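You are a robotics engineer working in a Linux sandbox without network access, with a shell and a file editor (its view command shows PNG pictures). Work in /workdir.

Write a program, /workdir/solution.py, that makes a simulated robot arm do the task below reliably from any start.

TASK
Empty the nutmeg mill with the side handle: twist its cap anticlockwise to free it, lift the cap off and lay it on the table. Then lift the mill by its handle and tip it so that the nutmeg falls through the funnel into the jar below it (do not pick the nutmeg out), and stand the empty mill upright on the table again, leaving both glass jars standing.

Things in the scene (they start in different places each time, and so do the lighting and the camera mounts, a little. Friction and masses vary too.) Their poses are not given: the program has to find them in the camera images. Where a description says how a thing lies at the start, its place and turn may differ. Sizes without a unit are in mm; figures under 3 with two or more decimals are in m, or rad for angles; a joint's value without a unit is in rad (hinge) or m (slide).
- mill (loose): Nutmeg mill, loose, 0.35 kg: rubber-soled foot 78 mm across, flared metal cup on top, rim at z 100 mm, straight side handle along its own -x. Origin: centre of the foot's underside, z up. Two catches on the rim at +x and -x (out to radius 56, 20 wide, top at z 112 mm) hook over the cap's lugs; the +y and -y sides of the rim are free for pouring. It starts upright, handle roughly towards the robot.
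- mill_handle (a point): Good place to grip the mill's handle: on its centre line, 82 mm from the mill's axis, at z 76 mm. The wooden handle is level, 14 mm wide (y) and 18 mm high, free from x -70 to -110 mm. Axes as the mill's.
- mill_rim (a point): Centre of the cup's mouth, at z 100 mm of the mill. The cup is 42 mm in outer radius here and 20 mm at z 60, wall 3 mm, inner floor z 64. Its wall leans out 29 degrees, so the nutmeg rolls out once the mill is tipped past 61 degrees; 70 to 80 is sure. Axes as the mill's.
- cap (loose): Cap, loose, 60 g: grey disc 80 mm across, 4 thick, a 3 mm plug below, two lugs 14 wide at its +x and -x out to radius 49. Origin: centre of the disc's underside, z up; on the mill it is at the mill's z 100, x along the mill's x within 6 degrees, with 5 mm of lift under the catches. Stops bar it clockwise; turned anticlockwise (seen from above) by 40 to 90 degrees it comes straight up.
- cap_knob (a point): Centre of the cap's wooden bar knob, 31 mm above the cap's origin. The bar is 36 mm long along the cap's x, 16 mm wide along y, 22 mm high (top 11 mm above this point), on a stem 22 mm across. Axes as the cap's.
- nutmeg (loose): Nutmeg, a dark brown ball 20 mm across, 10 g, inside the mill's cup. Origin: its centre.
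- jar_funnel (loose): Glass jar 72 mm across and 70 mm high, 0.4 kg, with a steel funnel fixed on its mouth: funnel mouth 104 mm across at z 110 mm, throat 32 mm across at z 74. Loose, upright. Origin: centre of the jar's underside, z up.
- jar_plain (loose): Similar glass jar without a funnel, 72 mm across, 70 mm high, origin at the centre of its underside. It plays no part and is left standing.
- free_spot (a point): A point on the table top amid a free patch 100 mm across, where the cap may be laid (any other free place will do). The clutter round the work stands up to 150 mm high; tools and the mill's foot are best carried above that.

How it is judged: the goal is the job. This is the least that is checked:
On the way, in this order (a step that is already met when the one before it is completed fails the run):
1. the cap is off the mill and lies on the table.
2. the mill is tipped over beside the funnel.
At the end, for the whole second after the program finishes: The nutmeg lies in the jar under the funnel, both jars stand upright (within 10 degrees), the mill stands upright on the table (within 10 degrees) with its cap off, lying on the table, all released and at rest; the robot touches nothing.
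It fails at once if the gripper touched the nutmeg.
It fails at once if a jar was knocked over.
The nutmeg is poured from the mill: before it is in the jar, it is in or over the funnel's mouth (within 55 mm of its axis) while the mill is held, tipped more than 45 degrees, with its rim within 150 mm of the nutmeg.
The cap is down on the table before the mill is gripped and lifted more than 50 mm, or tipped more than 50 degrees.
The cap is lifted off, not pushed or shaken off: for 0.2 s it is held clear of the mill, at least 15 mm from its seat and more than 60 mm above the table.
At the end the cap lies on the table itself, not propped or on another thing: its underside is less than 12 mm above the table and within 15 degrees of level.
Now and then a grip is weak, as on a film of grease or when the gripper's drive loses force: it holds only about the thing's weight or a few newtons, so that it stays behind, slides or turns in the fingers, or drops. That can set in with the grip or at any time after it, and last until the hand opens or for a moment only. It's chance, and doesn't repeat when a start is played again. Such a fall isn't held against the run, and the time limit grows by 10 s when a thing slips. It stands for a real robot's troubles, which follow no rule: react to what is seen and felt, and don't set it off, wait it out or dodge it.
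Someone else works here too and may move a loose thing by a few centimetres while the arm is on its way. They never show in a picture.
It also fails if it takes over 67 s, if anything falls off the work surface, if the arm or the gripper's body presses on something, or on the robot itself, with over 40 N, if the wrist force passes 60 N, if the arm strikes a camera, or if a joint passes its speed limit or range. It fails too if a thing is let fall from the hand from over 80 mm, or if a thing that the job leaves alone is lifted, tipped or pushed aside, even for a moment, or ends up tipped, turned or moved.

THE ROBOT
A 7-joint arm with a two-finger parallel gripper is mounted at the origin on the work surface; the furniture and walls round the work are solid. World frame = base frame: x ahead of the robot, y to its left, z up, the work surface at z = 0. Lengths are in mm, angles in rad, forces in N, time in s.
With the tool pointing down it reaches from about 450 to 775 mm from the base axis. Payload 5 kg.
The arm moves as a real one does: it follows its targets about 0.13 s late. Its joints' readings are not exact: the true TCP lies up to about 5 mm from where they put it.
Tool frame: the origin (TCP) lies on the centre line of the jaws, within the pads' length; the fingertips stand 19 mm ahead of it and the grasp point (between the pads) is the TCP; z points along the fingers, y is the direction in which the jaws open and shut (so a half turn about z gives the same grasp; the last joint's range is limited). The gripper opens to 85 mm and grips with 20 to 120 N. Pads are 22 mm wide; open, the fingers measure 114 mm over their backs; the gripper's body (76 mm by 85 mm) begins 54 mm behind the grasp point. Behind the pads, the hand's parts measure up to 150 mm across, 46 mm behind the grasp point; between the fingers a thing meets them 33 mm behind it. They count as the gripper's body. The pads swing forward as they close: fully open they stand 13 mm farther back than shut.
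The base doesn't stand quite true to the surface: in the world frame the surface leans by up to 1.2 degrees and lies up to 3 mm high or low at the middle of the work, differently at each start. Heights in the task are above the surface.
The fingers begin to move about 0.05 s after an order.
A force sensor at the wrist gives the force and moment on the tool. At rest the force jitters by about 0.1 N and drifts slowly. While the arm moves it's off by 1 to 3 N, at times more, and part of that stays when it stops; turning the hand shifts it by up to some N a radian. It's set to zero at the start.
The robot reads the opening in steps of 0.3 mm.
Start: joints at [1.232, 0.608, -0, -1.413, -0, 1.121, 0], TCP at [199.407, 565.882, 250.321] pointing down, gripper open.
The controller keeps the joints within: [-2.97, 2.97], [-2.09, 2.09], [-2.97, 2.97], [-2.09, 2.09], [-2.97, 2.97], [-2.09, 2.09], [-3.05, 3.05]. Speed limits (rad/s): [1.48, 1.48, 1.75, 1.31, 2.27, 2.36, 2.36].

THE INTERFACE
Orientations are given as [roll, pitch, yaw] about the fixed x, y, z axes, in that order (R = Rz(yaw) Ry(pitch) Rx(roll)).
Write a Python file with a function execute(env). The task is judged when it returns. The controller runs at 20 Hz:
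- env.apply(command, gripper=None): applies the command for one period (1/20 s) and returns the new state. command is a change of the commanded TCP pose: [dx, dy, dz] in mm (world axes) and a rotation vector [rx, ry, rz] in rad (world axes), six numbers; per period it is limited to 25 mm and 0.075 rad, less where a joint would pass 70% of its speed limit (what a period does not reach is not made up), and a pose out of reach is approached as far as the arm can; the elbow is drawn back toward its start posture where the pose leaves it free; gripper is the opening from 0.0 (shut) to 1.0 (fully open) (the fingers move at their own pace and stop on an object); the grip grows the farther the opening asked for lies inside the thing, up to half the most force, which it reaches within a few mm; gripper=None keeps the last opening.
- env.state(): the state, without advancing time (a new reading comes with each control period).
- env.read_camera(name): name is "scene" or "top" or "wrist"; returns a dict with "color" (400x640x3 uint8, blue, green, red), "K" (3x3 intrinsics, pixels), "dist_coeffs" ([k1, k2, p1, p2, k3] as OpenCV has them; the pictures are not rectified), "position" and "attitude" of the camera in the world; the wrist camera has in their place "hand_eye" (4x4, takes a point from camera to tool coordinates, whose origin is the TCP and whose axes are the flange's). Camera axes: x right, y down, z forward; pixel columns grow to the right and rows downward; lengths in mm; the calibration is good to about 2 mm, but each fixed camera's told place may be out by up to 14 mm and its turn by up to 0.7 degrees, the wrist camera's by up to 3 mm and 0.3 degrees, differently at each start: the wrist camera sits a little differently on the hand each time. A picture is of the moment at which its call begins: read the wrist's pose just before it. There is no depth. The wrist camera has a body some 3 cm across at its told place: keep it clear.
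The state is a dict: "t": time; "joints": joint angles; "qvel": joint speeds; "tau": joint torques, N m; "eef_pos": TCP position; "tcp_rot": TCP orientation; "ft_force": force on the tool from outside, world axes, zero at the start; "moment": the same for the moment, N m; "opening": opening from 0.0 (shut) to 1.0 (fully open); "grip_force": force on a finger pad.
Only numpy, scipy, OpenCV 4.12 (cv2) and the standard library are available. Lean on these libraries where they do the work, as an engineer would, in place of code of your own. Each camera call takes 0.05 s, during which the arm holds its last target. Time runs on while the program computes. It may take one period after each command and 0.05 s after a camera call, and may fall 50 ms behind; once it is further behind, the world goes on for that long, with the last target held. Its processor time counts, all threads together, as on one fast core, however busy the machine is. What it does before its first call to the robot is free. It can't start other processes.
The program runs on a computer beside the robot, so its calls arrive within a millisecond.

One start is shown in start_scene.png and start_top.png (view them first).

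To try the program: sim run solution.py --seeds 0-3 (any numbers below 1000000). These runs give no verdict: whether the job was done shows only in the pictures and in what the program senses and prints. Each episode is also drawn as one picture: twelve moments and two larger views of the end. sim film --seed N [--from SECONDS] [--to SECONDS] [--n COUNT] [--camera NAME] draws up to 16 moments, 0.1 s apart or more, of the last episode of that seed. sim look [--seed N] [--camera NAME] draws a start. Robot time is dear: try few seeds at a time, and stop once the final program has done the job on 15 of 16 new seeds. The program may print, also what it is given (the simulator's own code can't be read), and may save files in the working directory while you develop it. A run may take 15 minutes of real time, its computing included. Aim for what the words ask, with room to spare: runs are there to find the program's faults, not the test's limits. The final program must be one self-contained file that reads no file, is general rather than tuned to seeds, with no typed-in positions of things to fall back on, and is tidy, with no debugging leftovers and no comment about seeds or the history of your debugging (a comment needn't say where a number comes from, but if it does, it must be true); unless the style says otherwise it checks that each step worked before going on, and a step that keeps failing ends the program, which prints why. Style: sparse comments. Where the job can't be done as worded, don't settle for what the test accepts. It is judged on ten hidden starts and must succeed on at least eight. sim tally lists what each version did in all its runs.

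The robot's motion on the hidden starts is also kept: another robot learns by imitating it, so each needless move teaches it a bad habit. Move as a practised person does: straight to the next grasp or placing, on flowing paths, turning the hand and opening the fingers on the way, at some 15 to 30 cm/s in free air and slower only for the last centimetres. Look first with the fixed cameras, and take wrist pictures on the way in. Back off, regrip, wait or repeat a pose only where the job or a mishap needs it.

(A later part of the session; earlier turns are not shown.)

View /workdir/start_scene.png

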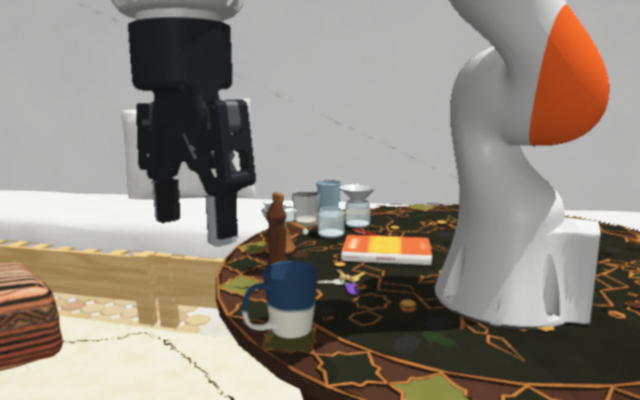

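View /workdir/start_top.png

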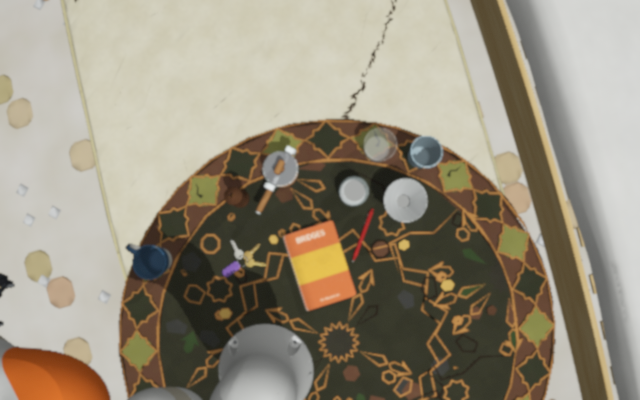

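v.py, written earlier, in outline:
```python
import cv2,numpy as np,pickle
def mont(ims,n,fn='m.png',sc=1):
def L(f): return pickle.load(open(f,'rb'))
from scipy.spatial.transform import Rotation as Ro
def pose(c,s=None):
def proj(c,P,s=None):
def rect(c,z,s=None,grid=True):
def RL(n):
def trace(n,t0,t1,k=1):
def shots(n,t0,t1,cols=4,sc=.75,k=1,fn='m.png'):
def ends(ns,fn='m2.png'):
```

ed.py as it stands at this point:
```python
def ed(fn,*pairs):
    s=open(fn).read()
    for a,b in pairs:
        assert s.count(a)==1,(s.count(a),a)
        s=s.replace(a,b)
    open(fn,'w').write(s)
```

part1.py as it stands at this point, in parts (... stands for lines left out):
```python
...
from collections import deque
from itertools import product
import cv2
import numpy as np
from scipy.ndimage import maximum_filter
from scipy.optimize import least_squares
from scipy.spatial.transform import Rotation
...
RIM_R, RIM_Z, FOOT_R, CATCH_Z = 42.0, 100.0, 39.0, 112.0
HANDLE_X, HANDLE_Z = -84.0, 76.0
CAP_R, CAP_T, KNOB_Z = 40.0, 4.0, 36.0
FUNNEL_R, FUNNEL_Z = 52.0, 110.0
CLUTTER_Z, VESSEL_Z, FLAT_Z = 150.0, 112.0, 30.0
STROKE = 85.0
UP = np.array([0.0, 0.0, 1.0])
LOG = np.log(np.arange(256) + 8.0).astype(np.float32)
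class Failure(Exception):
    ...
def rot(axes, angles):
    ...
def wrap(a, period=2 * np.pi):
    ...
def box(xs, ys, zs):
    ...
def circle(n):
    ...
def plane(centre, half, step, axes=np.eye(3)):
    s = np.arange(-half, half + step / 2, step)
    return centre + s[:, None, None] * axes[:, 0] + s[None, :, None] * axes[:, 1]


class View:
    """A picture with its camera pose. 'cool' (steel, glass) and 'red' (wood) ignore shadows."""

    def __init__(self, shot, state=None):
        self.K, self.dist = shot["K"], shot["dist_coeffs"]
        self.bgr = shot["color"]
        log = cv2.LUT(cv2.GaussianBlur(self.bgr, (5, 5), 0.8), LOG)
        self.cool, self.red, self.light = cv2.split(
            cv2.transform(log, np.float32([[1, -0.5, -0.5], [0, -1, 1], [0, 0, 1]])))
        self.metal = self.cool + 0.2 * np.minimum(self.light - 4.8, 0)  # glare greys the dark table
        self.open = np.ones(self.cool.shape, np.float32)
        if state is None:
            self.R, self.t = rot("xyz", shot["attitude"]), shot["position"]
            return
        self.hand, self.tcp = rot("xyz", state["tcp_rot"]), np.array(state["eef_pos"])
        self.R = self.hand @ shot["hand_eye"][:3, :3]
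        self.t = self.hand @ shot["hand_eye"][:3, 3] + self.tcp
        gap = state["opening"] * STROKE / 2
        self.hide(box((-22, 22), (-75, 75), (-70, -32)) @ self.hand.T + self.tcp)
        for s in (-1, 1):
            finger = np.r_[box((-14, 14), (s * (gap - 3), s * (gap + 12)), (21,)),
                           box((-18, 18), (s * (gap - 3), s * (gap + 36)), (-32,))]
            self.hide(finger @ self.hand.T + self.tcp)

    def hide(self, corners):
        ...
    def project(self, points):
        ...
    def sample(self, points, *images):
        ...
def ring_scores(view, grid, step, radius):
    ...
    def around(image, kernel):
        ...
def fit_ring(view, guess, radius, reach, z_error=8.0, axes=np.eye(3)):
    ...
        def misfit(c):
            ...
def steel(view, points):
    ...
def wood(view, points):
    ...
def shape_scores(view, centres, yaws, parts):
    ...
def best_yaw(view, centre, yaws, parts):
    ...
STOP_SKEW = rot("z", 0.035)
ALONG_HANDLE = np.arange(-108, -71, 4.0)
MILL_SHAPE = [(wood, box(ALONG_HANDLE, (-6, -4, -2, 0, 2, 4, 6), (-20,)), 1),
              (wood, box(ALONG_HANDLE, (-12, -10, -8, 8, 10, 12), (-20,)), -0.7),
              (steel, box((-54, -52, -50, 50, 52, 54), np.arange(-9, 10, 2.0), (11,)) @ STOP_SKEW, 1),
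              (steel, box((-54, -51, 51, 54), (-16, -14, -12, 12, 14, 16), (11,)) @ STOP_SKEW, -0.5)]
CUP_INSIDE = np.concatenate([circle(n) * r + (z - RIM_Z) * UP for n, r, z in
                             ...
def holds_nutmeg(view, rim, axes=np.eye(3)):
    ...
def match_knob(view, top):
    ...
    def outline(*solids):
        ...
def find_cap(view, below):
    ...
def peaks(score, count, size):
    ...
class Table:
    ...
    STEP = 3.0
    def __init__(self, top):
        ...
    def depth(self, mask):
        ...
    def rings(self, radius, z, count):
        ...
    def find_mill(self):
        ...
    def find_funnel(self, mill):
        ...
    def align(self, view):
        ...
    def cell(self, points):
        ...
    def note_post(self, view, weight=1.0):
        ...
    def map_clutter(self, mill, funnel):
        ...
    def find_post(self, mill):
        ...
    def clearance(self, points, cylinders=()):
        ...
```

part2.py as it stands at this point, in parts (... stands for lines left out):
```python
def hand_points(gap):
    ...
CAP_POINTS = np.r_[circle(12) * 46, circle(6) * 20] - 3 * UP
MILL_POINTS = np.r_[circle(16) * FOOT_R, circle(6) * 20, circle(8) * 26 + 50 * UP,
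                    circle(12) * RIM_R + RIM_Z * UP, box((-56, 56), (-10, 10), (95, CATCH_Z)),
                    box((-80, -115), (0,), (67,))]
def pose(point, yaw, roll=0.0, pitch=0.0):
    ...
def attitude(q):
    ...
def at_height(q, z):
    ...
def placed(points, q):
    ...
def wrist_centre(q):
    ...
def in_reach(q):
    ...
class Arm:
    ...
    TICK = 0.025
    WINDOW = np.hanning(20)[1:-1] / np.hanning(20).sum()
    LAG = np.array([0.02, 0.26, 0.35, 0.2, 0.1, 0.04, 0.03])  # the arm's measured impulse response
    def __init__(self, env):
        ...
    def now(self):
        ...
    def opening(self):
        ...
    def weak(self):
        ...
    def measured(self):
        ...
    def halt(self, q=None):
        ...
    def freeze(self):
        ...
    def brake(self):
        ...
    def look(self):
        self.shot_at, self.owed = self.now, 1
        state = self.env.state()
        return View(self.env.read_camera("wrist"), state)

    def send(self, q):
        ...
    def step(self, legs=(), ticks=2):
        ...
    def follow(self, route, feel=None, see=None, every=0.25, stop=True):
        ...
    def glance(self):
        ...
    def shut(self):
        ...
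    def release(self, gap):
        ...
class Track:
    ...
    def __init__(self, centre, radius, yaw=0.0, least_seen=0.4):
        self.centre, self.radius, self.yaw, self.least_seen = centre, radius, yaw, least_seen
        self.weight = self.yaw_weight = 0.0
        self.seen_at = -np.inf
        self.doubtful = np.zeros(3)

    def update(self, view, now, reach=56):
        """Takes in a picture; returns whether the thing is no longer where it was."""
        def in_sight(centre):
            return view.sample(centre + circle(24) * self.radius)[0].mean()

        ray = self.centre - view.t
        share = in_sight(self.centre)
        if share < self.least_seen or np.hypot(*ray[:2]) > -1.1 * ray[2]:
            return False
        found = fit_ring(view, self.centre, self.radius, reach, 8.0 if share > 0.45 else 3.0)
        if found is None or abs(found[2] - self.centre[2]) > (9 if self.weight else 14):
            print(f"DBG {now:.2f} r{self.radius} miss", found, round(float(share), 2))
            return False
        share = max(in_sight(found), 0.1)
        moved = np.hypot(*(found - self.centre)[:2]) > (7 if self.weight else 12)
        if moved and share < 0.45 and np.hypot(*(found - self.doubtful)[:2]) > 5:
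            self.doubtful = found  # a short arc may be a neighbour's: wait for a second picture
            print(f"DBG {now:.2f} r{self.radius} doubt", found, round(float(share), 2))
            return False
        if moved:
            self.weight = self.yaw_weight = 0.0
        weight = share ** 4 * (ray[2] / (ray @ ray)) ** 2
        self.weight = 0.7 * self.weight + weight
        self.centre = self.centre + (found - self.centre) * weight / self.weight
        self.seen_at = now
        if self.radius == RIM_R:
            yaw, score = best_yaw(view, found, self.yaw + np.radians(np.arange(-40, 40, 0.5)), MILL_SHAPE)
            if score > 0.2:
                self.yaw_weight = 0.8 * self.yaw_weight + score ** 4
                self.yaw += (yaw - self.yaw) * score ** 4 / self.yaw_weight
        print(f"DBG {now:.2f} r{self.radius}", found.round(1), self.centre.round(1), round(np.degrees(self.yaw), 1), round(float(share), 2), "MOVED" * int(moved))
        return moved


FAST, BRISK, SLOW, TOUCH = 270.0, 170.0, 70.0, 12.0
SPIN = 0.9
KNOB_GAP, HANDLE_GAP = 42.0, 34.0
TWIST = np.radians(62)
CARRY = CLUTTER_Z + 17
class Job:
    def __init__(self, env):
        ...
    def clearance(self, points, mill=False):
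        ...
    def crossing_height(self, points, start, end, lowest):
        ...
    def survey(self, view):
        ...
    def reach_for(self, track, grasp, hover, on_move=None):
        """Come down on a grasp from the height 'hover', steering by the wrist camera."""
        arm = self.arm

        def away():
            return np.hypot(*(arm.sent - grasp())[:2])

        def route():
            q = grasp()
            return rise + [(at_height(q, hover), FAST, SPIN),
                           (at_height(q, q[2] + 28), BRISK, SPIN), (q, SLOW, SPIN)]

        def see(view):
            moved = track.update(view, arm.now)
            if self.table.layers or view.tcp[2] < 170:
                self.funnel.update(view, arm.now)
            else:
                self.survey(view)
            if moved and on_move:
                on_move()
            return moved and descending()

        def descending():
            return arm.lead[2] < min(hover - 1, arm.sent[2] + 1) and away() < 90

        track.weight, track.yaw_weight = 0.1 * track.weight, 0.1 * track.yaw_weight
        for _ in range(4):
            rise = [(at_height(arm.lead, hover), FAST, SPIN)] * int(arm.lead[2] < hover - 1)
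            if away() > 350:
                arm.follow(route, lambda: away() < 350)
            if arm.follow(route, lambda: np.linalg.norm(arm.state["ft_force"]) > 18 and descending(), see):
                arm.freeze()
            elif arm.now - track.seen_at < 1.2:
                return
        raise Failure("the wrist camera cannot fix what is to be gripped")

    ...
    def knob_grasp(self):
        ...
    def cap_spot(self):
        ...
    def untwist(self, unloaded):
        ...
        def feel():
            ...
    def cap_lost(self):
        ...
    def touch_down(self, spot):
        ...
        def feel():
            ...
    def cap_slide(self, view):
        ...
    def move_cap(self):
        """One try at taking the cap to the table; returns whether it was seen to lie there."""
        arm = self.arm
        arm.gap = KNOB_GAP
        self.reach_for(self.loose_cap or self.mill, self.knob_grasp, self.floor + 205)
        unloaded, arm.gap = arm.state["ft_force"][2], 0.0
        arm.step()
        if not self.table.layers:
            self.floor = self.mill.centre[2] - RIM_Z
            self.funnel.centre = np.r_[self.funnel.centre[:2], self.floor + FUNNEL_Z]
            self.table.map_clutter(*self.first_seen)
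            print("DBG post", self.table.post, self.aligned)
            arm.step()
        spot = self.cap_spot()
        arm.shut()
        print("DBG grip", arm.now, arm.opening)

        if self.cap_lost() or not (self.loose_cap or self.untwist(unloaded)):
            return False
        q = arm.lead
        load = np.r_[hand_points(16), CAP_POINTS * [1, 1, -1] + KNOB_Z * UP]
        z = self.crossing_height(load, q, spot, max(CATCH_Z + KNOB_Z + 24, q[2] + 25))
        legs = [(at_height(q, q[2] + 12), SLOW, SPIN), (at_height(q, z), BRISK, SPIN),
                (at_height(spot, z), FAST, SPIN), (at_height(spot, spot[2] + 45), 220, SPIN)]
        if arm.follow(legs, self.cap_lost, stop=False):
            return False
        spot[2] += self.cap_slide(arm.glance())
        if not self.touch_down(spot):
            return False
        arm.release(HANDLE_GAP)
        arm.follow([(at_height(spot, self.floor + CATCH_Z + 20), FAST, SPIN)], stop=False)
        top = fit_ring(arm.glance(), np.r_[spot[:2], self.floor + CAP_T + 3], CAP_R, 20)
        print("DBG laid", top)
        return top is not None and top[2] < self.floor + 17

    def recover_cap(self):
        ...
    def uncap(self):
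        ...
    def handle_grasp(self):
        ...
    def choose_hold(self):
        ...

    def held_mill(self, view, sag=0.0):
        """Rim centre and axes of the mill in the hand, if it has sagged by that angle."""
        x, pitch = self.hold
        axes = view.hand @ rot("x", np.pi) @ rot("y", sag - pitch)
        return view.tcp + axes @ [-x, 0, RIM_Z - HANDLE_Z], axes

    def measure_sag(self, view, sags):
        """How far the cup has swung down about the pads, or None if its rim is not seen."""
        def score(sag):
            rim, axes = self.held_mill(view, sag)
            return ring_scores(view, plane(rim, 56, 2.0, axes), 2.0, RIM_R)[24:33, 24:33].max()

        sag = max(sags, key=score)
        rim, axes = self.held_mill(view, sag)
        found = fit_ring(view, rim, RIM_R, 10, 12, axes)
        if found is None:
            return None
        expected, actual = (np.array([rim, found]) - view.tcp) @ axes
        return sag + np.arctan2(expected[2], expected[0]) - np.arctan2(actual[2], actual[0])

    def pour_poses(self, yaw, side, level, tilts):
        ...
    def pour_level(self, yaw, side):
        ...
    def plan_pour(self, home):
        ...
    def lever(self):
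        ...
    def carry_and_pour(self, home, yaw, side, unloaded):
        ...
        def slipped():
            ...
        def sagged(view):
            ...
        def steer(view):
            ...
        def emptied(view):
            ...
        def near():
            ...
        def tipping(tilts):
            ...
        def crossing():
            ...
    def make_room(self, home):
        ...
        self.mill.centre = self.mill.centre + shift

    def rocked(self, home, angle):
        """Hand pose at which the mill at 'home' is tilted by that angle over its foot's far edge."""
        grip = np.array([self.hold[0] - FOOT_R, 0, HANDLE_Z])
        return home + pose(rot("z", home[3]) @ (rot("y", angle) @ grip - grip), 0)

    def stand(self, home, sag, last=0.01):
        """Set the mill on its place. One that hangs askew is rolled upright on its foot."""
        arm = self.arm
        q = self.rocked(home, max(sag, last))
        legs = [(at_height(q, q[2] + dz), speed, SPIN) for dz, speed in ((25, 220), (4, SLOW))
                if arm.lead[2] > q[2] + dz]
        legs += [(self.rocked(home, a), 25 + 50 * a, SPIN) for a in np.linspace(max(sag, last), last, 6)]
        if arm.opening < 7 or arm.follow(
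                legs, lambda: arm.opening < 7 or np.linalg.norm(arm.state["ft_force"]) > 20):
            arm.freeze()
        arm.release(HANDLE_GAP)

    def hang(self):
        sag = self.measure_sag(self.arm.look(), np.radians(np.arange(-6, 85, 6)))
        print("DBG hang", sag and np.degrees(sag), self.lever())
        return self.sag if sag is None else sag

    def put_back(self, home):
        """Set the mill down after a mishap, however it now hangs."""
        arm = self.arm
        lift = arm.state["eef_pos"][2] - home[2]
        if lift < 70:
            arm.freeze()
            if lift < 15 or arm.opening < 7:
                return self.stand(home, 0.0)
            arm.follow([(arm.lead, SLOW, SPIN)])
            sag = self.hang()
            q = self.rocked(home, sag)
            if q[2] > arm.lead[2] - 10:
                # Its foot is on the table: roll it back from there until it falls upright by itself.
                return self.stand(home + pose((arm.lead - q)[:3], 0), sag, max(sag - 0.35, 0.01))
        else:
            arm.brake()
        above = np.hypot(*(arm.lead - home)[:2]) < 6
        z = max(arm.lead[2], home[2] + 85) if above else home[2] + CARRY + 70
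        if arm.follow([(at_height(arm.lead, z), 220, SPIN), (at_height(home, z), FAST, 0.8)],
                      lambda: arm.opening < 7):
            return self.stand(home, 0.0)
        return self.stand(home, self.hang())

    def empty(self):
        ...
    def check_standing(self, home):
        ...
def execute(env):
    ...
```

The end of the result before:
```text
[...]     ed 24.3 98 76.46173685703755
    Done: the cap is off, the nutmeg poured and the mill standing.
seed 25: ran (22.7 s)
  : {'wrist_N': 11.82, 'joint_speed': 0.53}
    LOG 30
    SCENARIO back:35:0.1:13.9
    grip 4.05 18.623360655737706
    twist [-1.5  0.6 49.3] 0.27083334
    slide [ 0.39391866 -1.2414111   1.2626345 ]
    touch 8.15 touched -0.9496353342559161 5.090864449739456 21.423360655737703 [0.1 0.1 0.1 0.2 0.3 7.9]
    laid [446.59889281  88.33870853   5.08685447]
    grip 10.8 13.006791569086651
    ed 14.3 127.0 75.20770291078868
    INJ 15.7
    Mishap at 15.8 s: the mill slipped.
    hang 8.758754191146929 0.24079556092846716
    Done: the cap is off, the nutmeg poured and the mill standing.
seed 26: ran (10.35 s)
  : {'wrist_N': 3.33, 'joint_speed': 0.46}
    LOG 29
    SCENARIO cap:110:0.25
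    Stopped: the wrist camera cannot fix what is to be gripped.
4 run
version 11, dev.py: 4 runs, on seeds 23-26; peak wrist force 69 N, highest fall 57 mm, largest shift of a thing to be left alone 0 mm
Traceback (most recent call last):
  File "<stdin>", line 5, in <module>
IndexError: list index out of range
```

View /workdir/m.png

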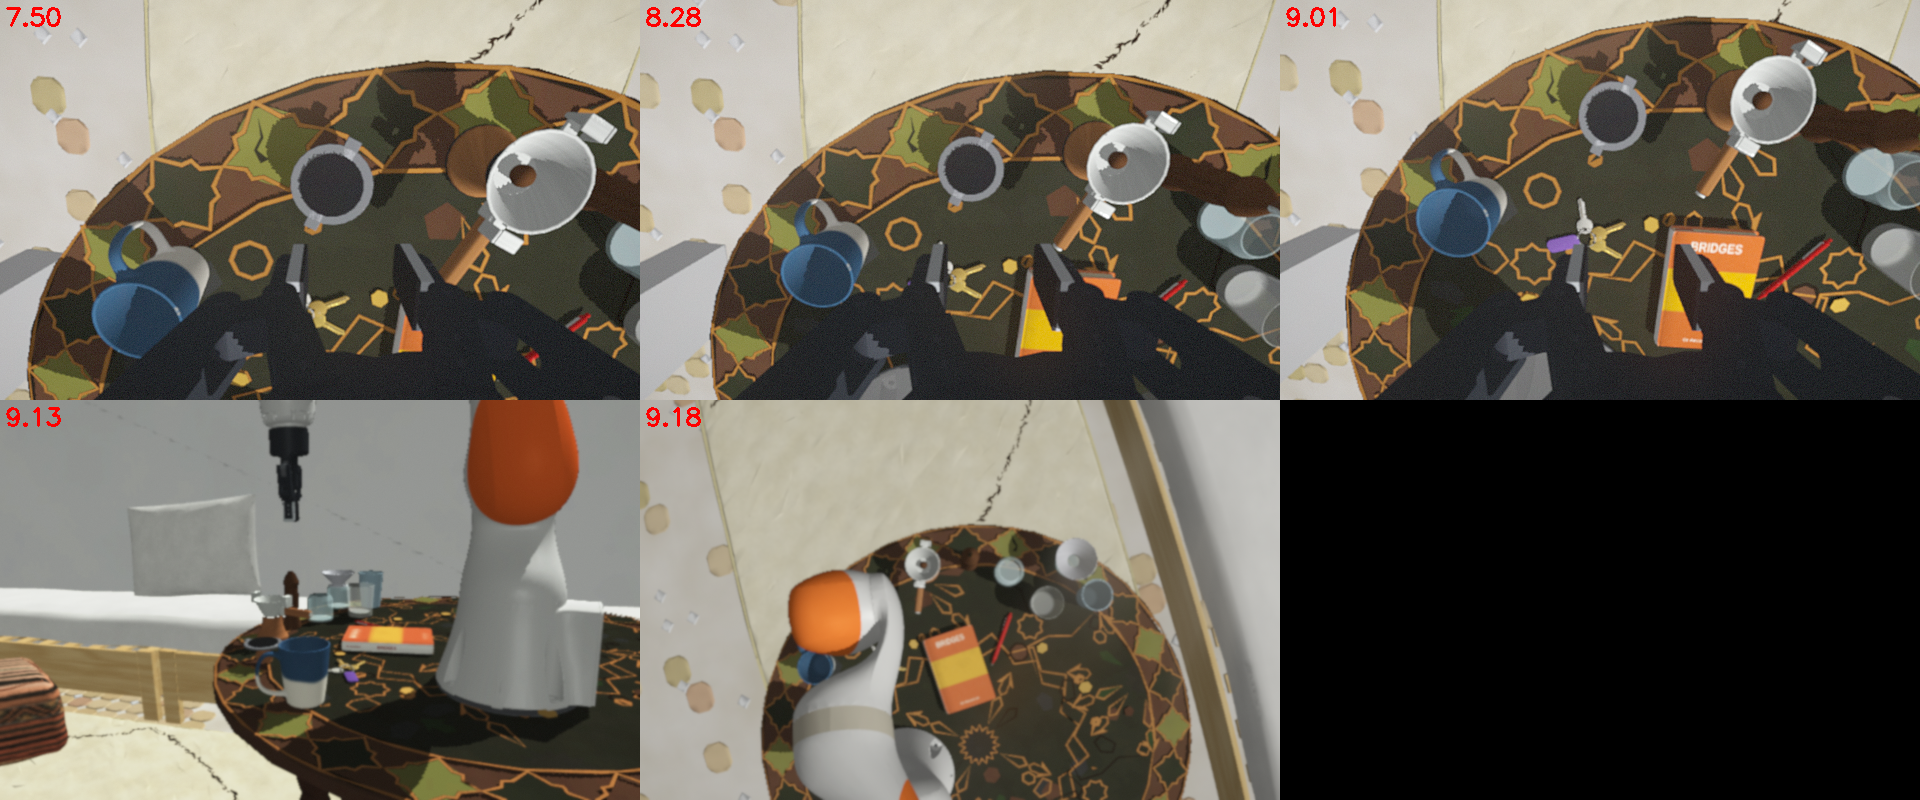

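```bash
cd /workdir; awk '/^seed 26/,0' out.txt; python3 - <<'E'
from v import *
trace(28,16.4,17.3); trace(27,12.2,14,2)
o=[]
for n,ts in ((29,(1.9,4)),(27,(12.3,14))):
    st,sh=RL(n)
    for nm,s,r in sh:
        if ts[0]<s['t']<ts[1]:
            im=r['color'].copy(); cv2.putText(im,'%d %.2f'%(n,s['t']),(5,25),0,.8,(0,0,255),2); o.append(im)
mont(o,3)
o=[]
for n in (28,30):
    st,sh=RL(n); T=[r['color'][100:260,260:520] for nm,s,r in sh[-6:] if nm=='top']; C=[r['color'][130:250,215:410] for nm,s,r in sh[-6:] if nm=='scene']
    o+=[cv2.resize(x,(480,296)) for x in (T[0],cv2.absdiff(T[0],T[-1])*3,C[0],cv2.absdiff(C[0],C[-1])*3)]
mont(o,4,'m2.png')
E
```

View /workdir/m.png

View /workdir/m2.png

```text
seed 26: ran (10.35 s)
  peaks (forces smoothed over 0.04 s; joint_speed as a share of its limit): {'wrist_N': 3.33, 'joint_speed': 0.46}
  printed:
    LOG 29
    SCENARIO cap:110:0.25
    DBG 2.50 r42.0 miss None 1.0
    DBG 2.75 r42.0 [500.4 -89.3 112.9] [500.4 -89.3 112.9] 25.8 0.88 
    DBG 3.00 r42.0 [502.8 -93.4 108.5] [502.1 -92.1 109.8] 9.2 0.88 
    DBG 3.25 r42.0 miss [500.66093828 -94.19231852  97.4271346 ] 0.9
    DBG 3.50 r42.0 miss [500.25458731 -93.82759311  97.23186017] 0.57
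    DBG 3.75 r42.0 miss [500.11113598 -93.16197023  97.29689056] 0.5
    DBG 3.75 r52.0 [ 585.7 -183.4  107.7] [ 585.7 -183.4  107.7] 0.0 1.0 
    DBG 4.00 r42.0 miss [500.03891794 -93.12672663  97.05949469] 0.47
    DBG 4.00 r52.0 [ 585.9 -183.3  107.9] [ 585.8 -183.3  107.8] 0.0 0.92 
    DBG 4.25 r42.0 miss [500.09625306 -93.11350399  98.03740889] 0.46
    DBG 4.25 r52.0 [ 585.9 -183.4  108.1] [ 585.8 -183.4  107.9] 0.0 0.8 
    DBG 4.50 r42.0 miss [500.07795807 -93.16592436  99.12624087] 0.49
    DBG 4.50 r52.0 [ 585.8 -183.3  110.3] [ 585.8 -183.3  108.8] 0.0 0.88 
    DBG 4.75 r42.0 miss [500.04448451 -93.19296366  98.54558582] 0.62
    DBG 5.00 r42.0 miss [500.11522642 -93.18181312  96.96071309] 0.5
    DBG 5.25 r42.0 miss [500.16338297 -93.17022287  97.54199322] 0.47
    DBG 5.25 r52.0 [ 586.  -183.4  108. ] [ 585.9 -183.4  108.5] 0.0 0.92 
    DBG 5.50 r42.0 miss [500.13600033 -93.19019896  97.92824045] 0.46
    DBG 5.50 r52.0 [ 585.9 -183.6  108.2] [ 585.9 -183.4  108.4] 0.0 0.8 
    DBG 5.75 r42.0 miss [500.15460022 -93.2063163   99.52728694] 0.49
    DBG 5.75 r52.0 [ 585.8 -183.4  110.4] [ 585.9 -183.4  109.1] 0.0 0.88 
    DBG 6.00 r42.0 miss [500.06206409 -93.27075558  98.6045514 ] 0.62
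    DBG 6.25 r42.0 miss [500.19207014 -93.2755145   97.018738  ] 0.5
    DBG 6.50 r42.0 miss [500.16526707 -93.2766658   97.35822971] 0.47
    DBG 6.50 r52.0 [ 586.  -183.4  108.1] [ 585.9 -183.4  108.7] 0.0 0.92 
    DBG 6.75 r42.0 miss [500.21460654 -93.26334808  98.01758642] 0.46
    DBG 6.75 r52.0 [ 585.9 -183.6  108.3] [ 585.9 -183.4  108.6] 0.0 0.77 
    DBG 7.00 r42.0 miss [500.18828431 -93.23563365  99.67049484] 0.49
    DBG 7.00 r52.0 [ 585.9 -183.5  110.5] [ 585.9 -183.4  109.2] 0.0 0.88 
    DBG 7.25 r42.0 miss [500.12996651 -93.31092363  98.78484071] 0.62
    DBG 7.50 r42.0 miss [500.20108321 -93.30211173  97.11452105] 0.5
    DBG 7.75 r42.0 miss [500.20881972 -93.29652523  97.31720221] 0.47
    DBG 7.75 r52.0 [ 586.  -183.5  108.1] [ 585.9 -183.5  108.8] 0.0 0.91 
    Stopped: the wrist camera cannot fix what is to be gripped.
seed 23 drawn, picture: /workdir/pics/film_37_23.png
seed 24 drawn, picture: /workdir/pics/film_37_24.png
seed 25 drawn, picture: /workdir/pics/film_37_25.png
seed 26 drawn, picture: /workdir/pics/film_37_26.png
4 run
16.40 [462.5 -89.8  77.9] [-180.    0.   -4.] F [-0.2  0.3 -0.5] Mt [ 6. 10.  5.] o 34.0 g 0.0
16.45 [462.5 -89.7  77.6] [-180.    0.   -4.] F [-0.1  0.5 -0.3] Mt [-5.  9. 18.] o 34.0 g 0.0
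16.50 [462.5 -89.7  77.5] [-180.    0.   -4.] F [ 0.   0.2 -0.4] Mt [ 3. 12. 12.] o 28.1 g 0.0
16.55 [462.5 -89.7  77.4] [-180.    0.   -4.] F [ 0.   0.3 -0.3] Mt [3. 6. 6.] o 20.7 g 0.0
16.60 [462.5 -89.8  77.4] [180.   0.  -4.] F [-2.5 -1.8  4.5] Mt [-340. -490.  283.] o 13.6 g 28.3
16.65 [462.6 -89.8  77.4] [180.  -0.  -4.] F [-0.9  0.6  3.2] Mt [189. -15.  -7.] o 13.0 g 60.3
16.70 [462.6 -89.8  77.4] [-180.   -0.   -4.] F [-0.8  0.2  3.3] Mt [174.   5. -16.] o 13.0 g 60.3
16.75 [462.6 -89.8  77.4] [180.  -0.  -4.] F [-0.8  0.3  3.1] Mt [186.  11.   1.] o 13.0 g 60.3
16.80 [462.6 -89.7  77.4] [-180.   -0.   -4.] F [-0.   0.9  0.9] Mt [247.   5.  -6.] o 13.0 g 59.9
16.85 [462.6 -89.7  77.5] [-180.   -0.   -4.] F [ 1.1  0.8 -0.5] Mt [241. 137. -18.] o 13.3 g 43.9
16.90 [462.6 -89.7  77.7] [-180.   -0.   -4.] F [ 0.6  0.6 -1.5] Mt [201. 130.  12.] o 13.6 g 22.5
16.95 [462.6 -89.7  78.1] [-180.    0.   -4.] F [ 0.6  0.6 -1.4] Mt [153. 104.  21.] o 13.6 g 20.4
17.00 [462.5 -89.7  79. ] [-180.    0.   -4.] F [ 0.5  0.2 -1.7] Mt [114.  86.  10.] o 13.6 g 20.1
17.05 [462.5 -89.7  80.4] [-180.    0.   -4.] F [ 0.3  0.1 -2.1] Mt [ 77. 100.   7.] o 13.6 g 19.8
17.10 [462.5 -89.7  82.3] [-180.    0.   -4.] F [ 0.7  0.6 -2.6] Mt [ 55. 116.  15.] o 13.6 g 19.3
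17.15 [462.5 -89.7  84.6] [-180.    0.   -4.] F [0.5 0.4 0.6] Mt [ 46. 112.  16.] o 13.6 g 18.7
17.20 [462.7 -89.8  84.9] [180.  -0.  -4.] F [-0.2  0.2  0.1] Mt [  29. -108.   -1.] o 13.6 g 18.6
17.25 [462.5 -89.7  83.7] [-180.   -0.   -4.] F [-1.1  0.3 -1.1] Mt [  35. -131.    4.] o 13.6 g 18.5
17.30 [462.4 -89.7  82.8] [-180.    0.   -4.] F [-1.2  0.4 -1.1] Mt [  26. -131.   16.] o 13.6 g 18.5
12.20 [464.3   2.2 102. ] [180.   0. -41.] F [-1.6 -1.  -4.9] Mt [   4. -288.   -8.] o 13.0 g 60.2
12.30 [464.4   2.2 118.4] [180.   0. -41.] F [-1.4 -0.7 -4.2] Mt [   3. -287.  -15.] o 13.0 g 60.2
12.40 [464.7   2.1 138.8] [180.   0. -41.] F [ 1.2 -2.2 -3.5] Mt [ 81. 380. -31.] o 13.9 g 2.3
12.50 [465.6   2.1 152.4] [-180.   -0.  -41.] F [-1.8  1.5 10.8] Mt [ 229. -589.  -25.] o 13.9 g 3.7
12.60 [465.    2.3 146.7] [-180.   -0.  -41.] F [-1.6  2.1 18.2] Mt [ 546. -515.  -22.] o 13.9 g 9.7
12.70 [465.    2.3 144.4] [-180.   -0.  -41.] F [-2.1  1.9 20.9] Mt [ 584. -490.  -47.] o 13.9 g 10.4
12.80 [465.    2.3 142.5] [-180.   -0.  -41.] F [-1.6  2.1 20.7] Mt [ 574. -457.  -48.] o 13.9 g 10.4
12.95 [465.    2.3 140.7] [-180.   -0.  -41.] F [-1.9  2.1 20.7] Mt [ 596. -467.  -47.] o 13.9 g 10.6
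13.05 [464.7   2.2 141.5] [-180.   -0.  -41.] F [-1.8 -0.8 -4.5] Mt [-7. 31. -3.] o 13.9 g 3.4
13.15 [464.3   2.2 146.8] [180.   0. -41.] F [-1.  -1.5 -4. ] Mt [-80.  86. -12.] o 13.9 g 1.9
13.25 [464.3   2.1 155.5] [180.   0. -41.] F [-1.5 -1.6 -2.5] Mt [-94.  39.  -5.] o 13.9 g 1.4
13.40 [464.4   2.1 163.7] [-180.   -0.  -41.] F [-1.2 -1.5 -1. ] Mt [ 4. 65.  4.] o 13.9 g 0.8
13.50 [464.4   2.1 164.4] [-180.   -0.  -41.] F [-0.9 -2.   2.2] Mt [-27. 182.  -5.] o 13.9 g 1.2
13.60 [464.6   2.  160.9] [-180.   -0.  -41.] F [ 0.4 -2.1  3.9] Mt [-57. 282.  -6.] o 13.9 g 1.5
13.70 [464.8   1.9 150.2] [-180.   -0.  -41.] F [-1.3 -0.6  5.1] Mt [-127.   13.  -28.] o 13.9 g 2.4
13.80 [465.    1.8 133.5] [-180.   -0.  -41.] F [-1.6 -1.1  4.6] Mt [-101.   24.  -20.] o 13.9 g 2.2
13.90 [465.    1.7 116.8] [-180.   -0.  -41.] F [-15.7   1.3 120. ] Mt [-815. -936.   -7.] o 13.9 g 38.7
```

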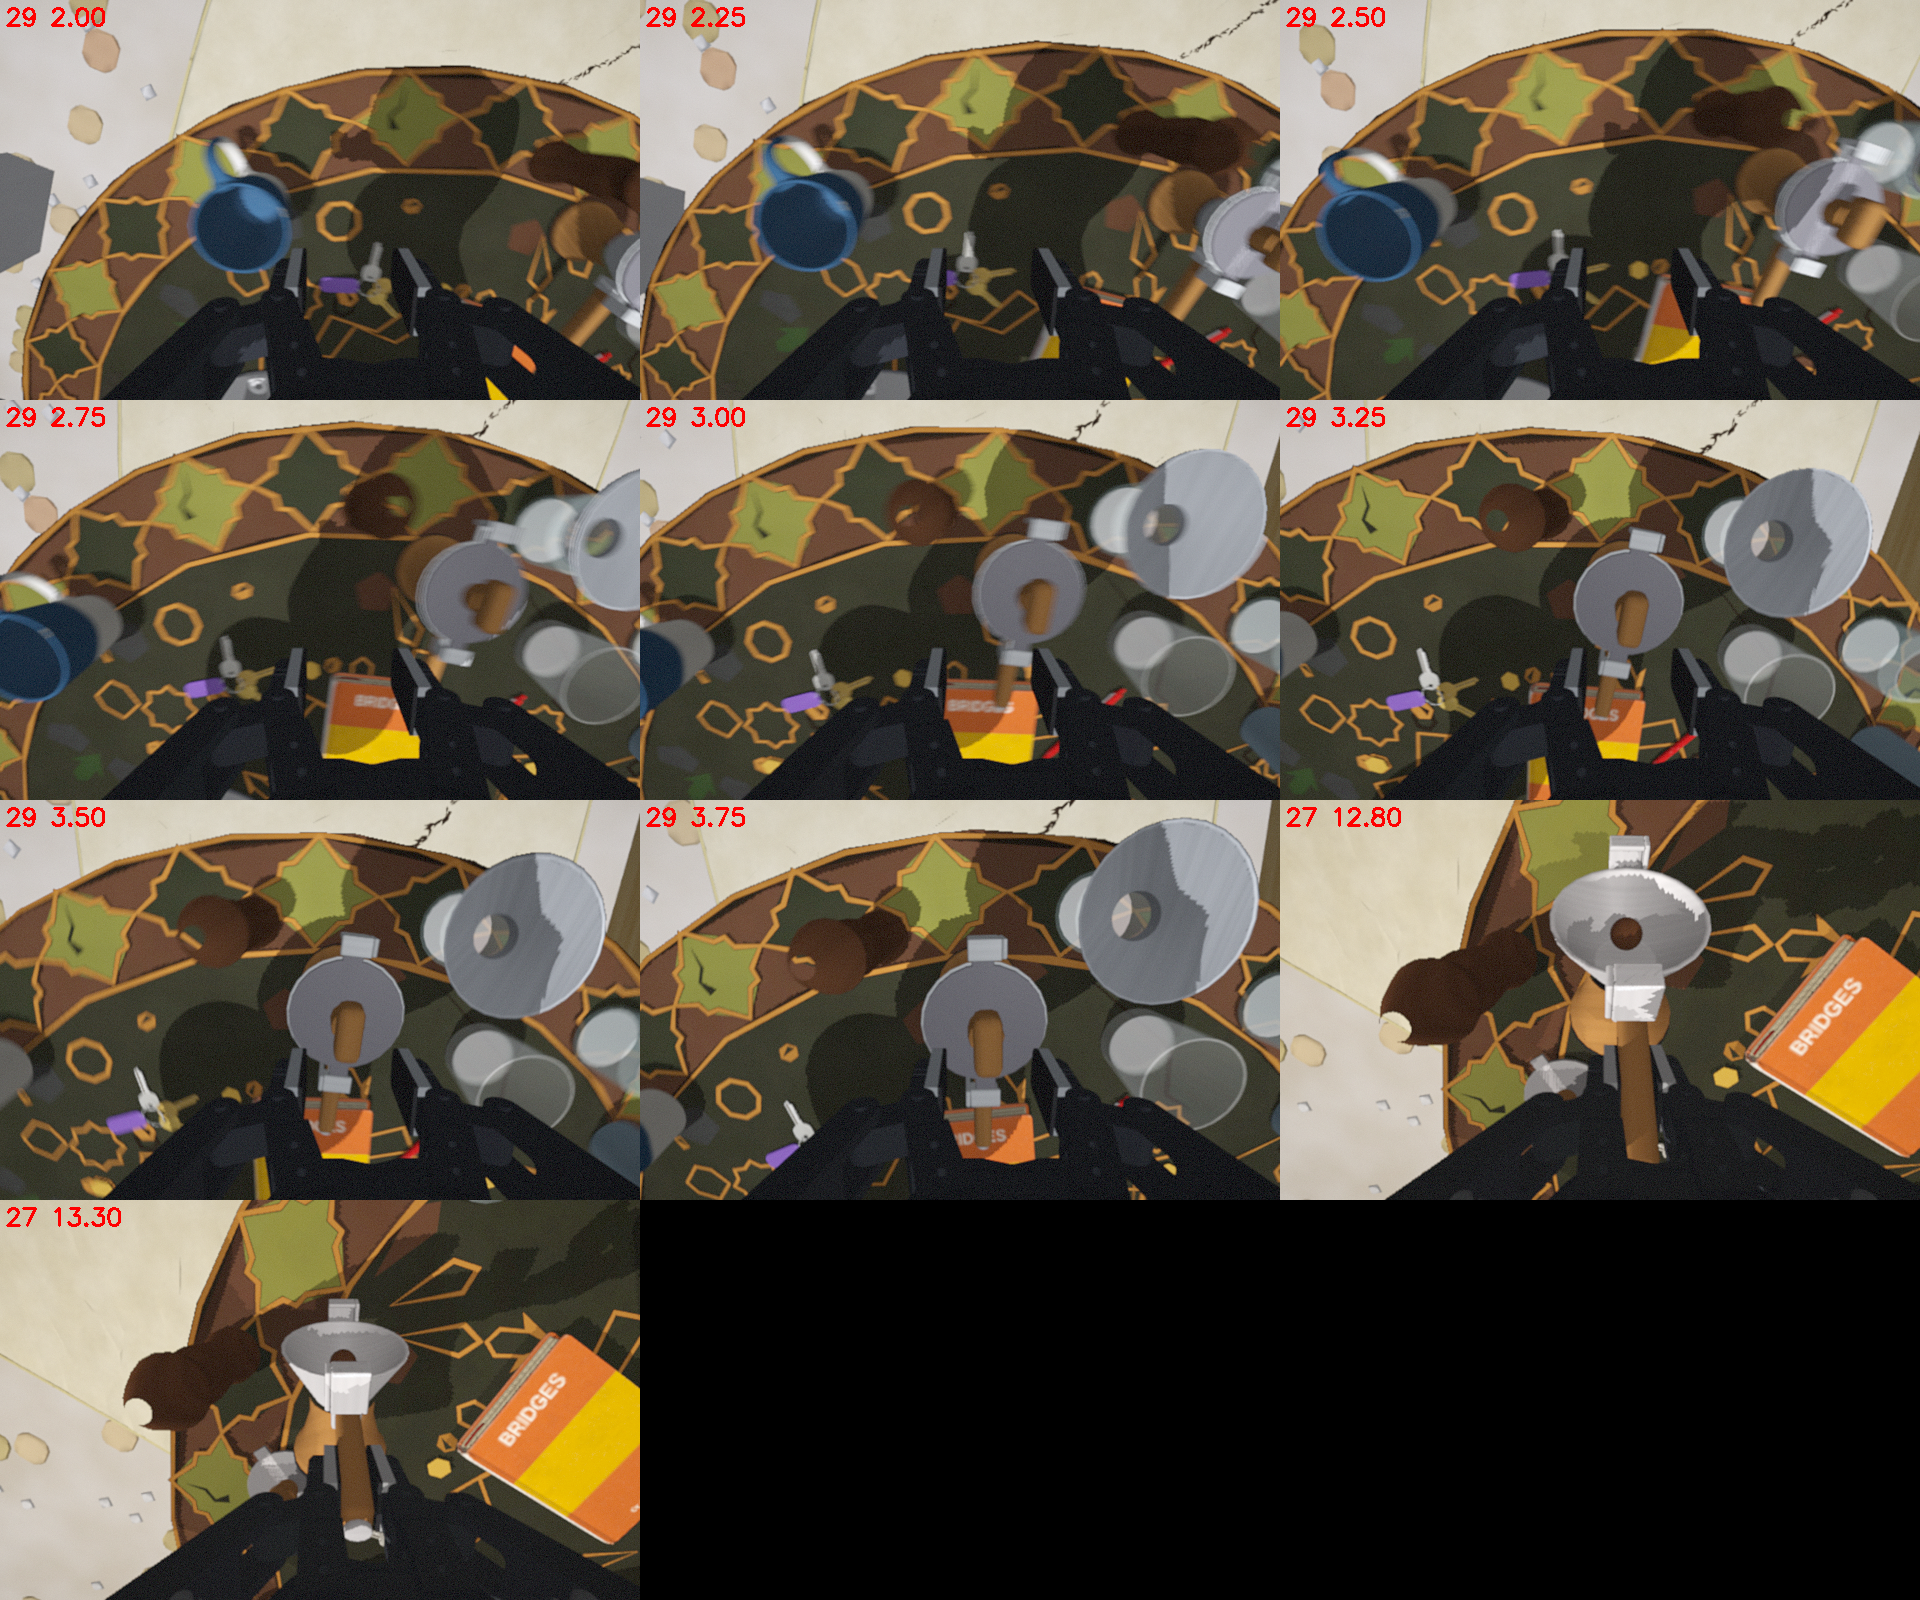

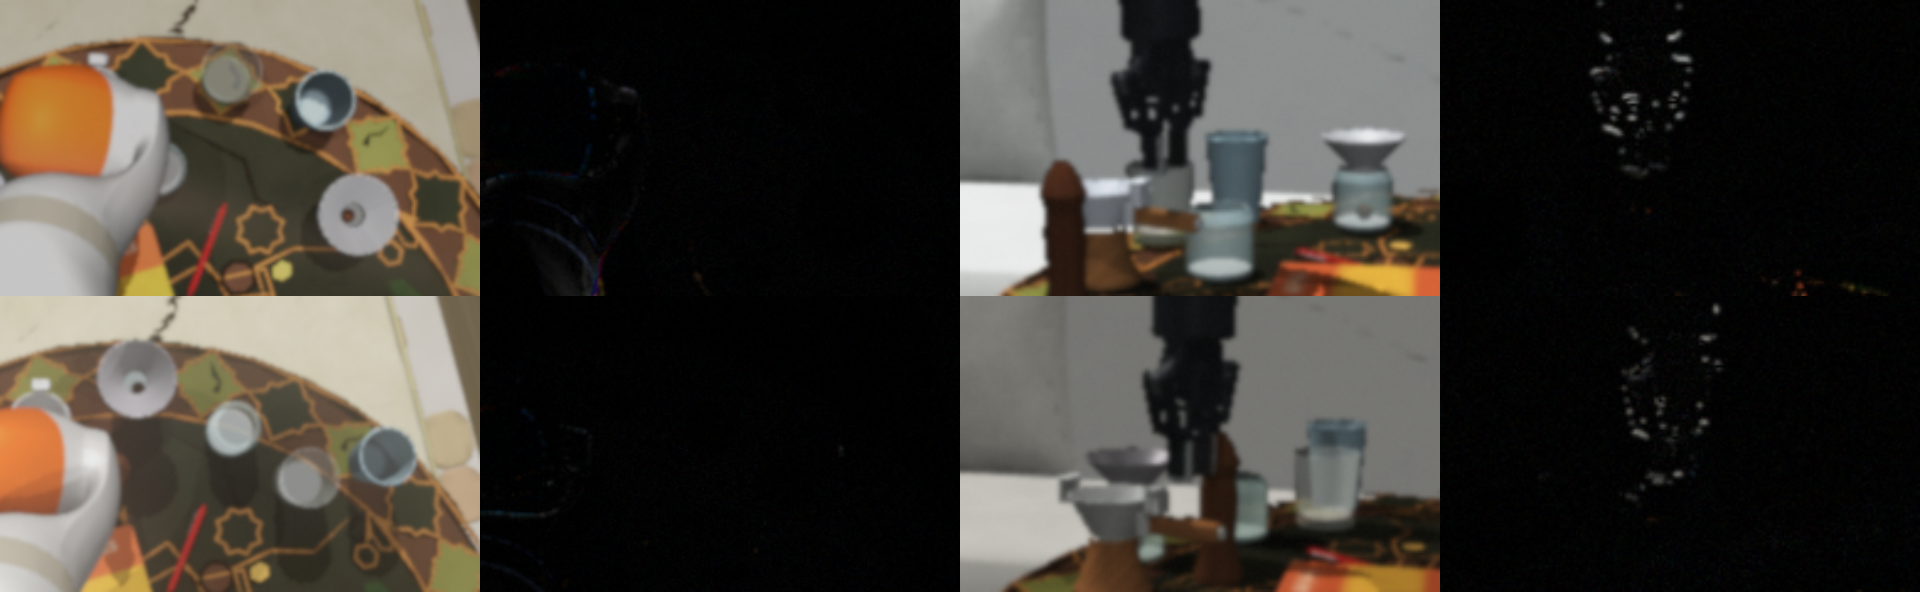

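```bash
cd /workdir; python3 - <<'E'
from ed import ed
ed('part1.py',
("def __init__(self, shot, state=None):\n        self.K, self.dist =","def __init__(self, shot, state=None, sweep=0.0):\n        self.sweep = sweep  # sideways speed of the camera, which blurs the picture\n        self.K, self.dist ="))
ed('part2.py',
("""        state = self.env.state()
        return View(self.env.read_camera("wrist"), state)""","""        state, sweep = self.env.state(), np.hypot(*(self.history[1] - self.history[4])[:2]) / 0.15
        return View(self.env.read_camera("wrist"), state, sweep)"""),
("""        self.weight = self.yaw_weight = 0.0
        self.seen_at = -np.inf""","""        self.height, self.weight, self.yaw_weight = centre[2], 0.0, 0.1
        self.seen_at = -np.inf"""),
("""reach, 8.0 if share > 0.45 else 3.0)
        if found is None or abs(found[2] - self.centre[2]) > (9 if self.weight else 14):""","""reach,
                         0.5 if view.sweep > 130 else 8.0 if share > 0.45 else 3.0)
        if found is None or abs(found[2] - self.height) > 16:"""),
("> (7 if self.weight else 12)","> (8 if self.weight else 12)"),
("""        if moved:
            self.weight = self.yaw_weight = 0.0
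        weight = share ** 4 * (ray[2] / (ray @ ray)) ** 2
""","""        if moved:
            self.weight, self.yaw_weight = 0.0, 0.1 * self.yaw_weight
        sharp = 1 / (1 + (view.sweep / 100) ** 2)
        weight = sharp ** 2 * share ** 4 * (ray[2] / (ray @ ray)) ** 2
"""),
("""            yaw, score = best_yaw(view, found, self.yaw + np.radians(np.arange(-40, 40, 0.5)), MILL_SHAPE)
            if score > 0.2:
                self.yaw_weight = 0.8 * self.yaw_weight + score ** 4
                self.yaw += (yaw - self.yaw) * score ** 4 / self.yaw_weight""","""            yaw, score = best_yaw(view, found, self.yaw + np.radians(np.arange(-35, 35, 0.5)), MILL_SHAPE)
            if score > 0.2:
                weight = sharp * score ** 4
                self.yaw_weight = 0.7 * self.yaw_weight + weight
                self.yaw += (yaw - self.yaw) * weight / self.yaw_weight"""),
("        track.weight, track.yaw_weight = 0.1 * track.weight, 0.1 * track.yaw_weight\n","        track.weight, track.yaw_weight = 0.1 * track.weight, min(track.yaw_weight, 0.05)\n"),
("""            return ring_scores(view, plane(rim, 56, 2.0, axes), 2.0, RIM_R)[24:33, 24:33].max()
""","""            n = int(slide / 2)
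            return ring_scores(view, plane(rim, 48 + slide, 2.0, axes), 2.0, RIM_R)[24:25 + 2 * n, 24:25 + 2 * n].max()
"""),
("def measure_sag(self, view, sags):","def measure_sag(self, view, sags, slide=8):"),
("fit_ring(view, rim, RIM_R, 10, 12, axes)","fit_ring(view, rim, RIM_R, slide + 2, 12, axes)"),
("""    def hang(self):
        sag = self.measure_sag(self.arm.look(), np.radians(np.arange(-6, 85, 6)))
        print("DBG hang", sag and np.degrees(sag), self.lever())
        return self.sag if sag is None else sag
""","""    def hang(self, otherwise):
        sag = self.measure_sag(self.arm.look(), np.radians(np.arange(-6, 75, 5)), 18)
        print("DBG hang", sag and np.degrees(sag), self.lever(), np.degrees(otherwise))
        return otherwise if sag is None else sag
"""),
("""            arm.follow([(arm.lead, SLOW, SPIN)])
            sag = self.hang()
""","""            arm.step()
            arm.step()
            arm.freeze()
            arm.step()
            sags = np.linspace(0, 1, 20)
            sag = self.hang(np.interp(arm.lead[2], [self.rocked(home, a)[2] for a in sags], sags))
"""),
("        return self.stand(home, self.hang())\n","""        sag = self.hang(np.interp(self.lever(), [0.0, 0.14, 0.28], [1.0, 0.65, 0.0]))
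        return self.stand(home, sag, careful=True)
"""),
("def stand(self, home, sag, last=0.01):","def stand(self, home, sag, last=0.01, careful=False):"),
("for dz, speed in ((25, 220), (4, SLOW))\n                if","for dz, speed in ((50 if careful else 25, 220), (4, SLOW))\n                if"),
)
E
cat > t10.py <<'E'
from v import *
import types,sys
S=types.ModuleType('S'); exec(open('part1.py').read()+open('part2.py').read(),S.__dict__)
J=S.Job.__new__(S.Job); J.hold=(-84,0)
for n,t0,t1 in ((27,12.5,14),(28,12.3,13),(30,16,19),(23,13.4,14.3),(17,13,13.4)):
  for nm,s,r in RL(n)[1]:
    if t0<s['t']<t1: a=J.measure_sag(S.View(r,s),np.radians(np.arange(-6,75,5)),18); print(n,s['t'],s['eef_pos'][2],a and np.degrees(a))
for n in (29,27,25,9):
    st,sh=RL(n); T=S.Table(S.View(sh[0][2])); m,y=T.find_mill(); K=S.Track(m,42.,y); print(n,m,np.degrees(y))
    ts=np.array([s['t'] for c,g,s in st]); P=np.array([s['eef_pos'] for c,g,s in st])
    for nm,s,r in sh:
        if nm=='wrist' and s['t']<4:
            i=np.argmin(abs(ts-s['t'])); v=np.hypot(*(P[i]-P[i-1])[:2])/.05
            K.update(S.View(r,s,v),s['t'])
E
python3 t10.py
```

```text
27 12.8 142.47904533909687 51.63431653671446
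27 13.3 159.3114276461339 None
28 12.7 107.02805239900532 15.376166873832046
30 16.85 311.5479753540098 8.157856654282979
23 13.5 315.26938745971904 23.340011116712695
17 13.1 311.9492474945403 23.810109342458365
29 [486. -90. 100.] 16.0
DBG 2.25 r42.0 miss None 0.58
DBG 2.50 r42.0 miss None 1.0
DBG 2.75 r42.0 miss None 0.75
DBG 3.00 r42.0 [502.7 -93.4 108.2] [502.7 -93.4 108.2] 11.6 0.88 MOVED
DBG 3.25 r42.0 [500.7 -94.2  97.4] [500.7 -94.2  97.5] 11.7 0.92 
DBG 3.50 r42.0 [500.2 -93.8  97.3] [500.5 -94.   97.4] 11.7 0.8 
DBG 3.75 r42.0 [500.1 -93.2  97.2] [500.4 -93.8  97.4] 11.8 0.54 
27 [525. -60. 100.] -44.0
DBG 2.20 r42.0 miss None 0.42
DBG 2.45 r42.0 [527.2 -53.3 106. ] [527.2 -53.3 106. ] -43.3 0.68 
DBG 2.70 r42.0 [527.1 -53.1 104.5] [527.1 -53.1 104.6] -41.4 1.0 
DBG 2.95 r42.0 [527.2 -52.4 104.5] [527.2 -52.6 104.5] -41.2 1.0 
DBG 3.20 r42.0 [527.3 -52.1 105.1] [527.3 -52.2 105. ] -41.2 0.61 
DBG 3.45 r42.0 [527.4 -52.1 105.1] [527.4 -52.2 105. ] -41.1 0.5 
25 [504.  93. 100.] -20.0
DBG 1.75 r42.0 [494.6  83.4 100.2] [494.6  83.4 100.2] -17.7 0.62 MOVED
DBG 2.00 r42.0 [494.9  84.3 102.8] [494.8  84.3 102.6] -18.2 1.0 
DBG 2.25 r42.0 [494.6  83.4 101. ] [494.7  83.7 101.5] -18.4 1.0 
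DBG 2.50 r42.0 [494.5  83.3 100.2] [494.6  83.5 100.7] -18.7 0.83 
DBG 2.75 r42.0 [494.4  83.4  99.4] [494.4  83.4  99.6] -18.8 0.64 
DBG 3.00 r42.0 [494.4  83.4  99.5] [494.4  83.4  99.5] -18.9 0.64 
DBG 3.25 r42.0 [494.3  83.3  99.5] [494.4  83.4  99.5] -18.9 0.83 
DBG 3.50 r42.0 [494.4  83.4  99.5] [494.4  83.4  99.5] -19.1 0.63 
DBG 3.75 r42.0 [494.5  83.6  99.3] [494.4  83.4  99.5] -19.3 0.5 
9 [495. -57. 100.] -29.999999999999996
DBG 2.15 r42.0 miss None 0.61
DBG 2.40 r42.0 [508.7 -58.3 100. ] [508.7 -58.3 100. ] -25.5 1.0 MOVED
DBG 2.65 r42.0 [508.5 -58.5  99.4] [508.5 -58.5  99.6] -26.1 1.0 
DBG 2.90 r42.0 [508.4 -58.3  99.5] [508.5 -58.3  99.5] -25.9 1.0 
DBG 3.15 r42.0 [508.3 -58.3  99.1] [508.3 -58.3  99.1] -25.9 0.79 
DBG 3.40 r42.0 [508.3 -58.2  98.8] [508.3 -58.3  99. ] -25.9 0.5
```

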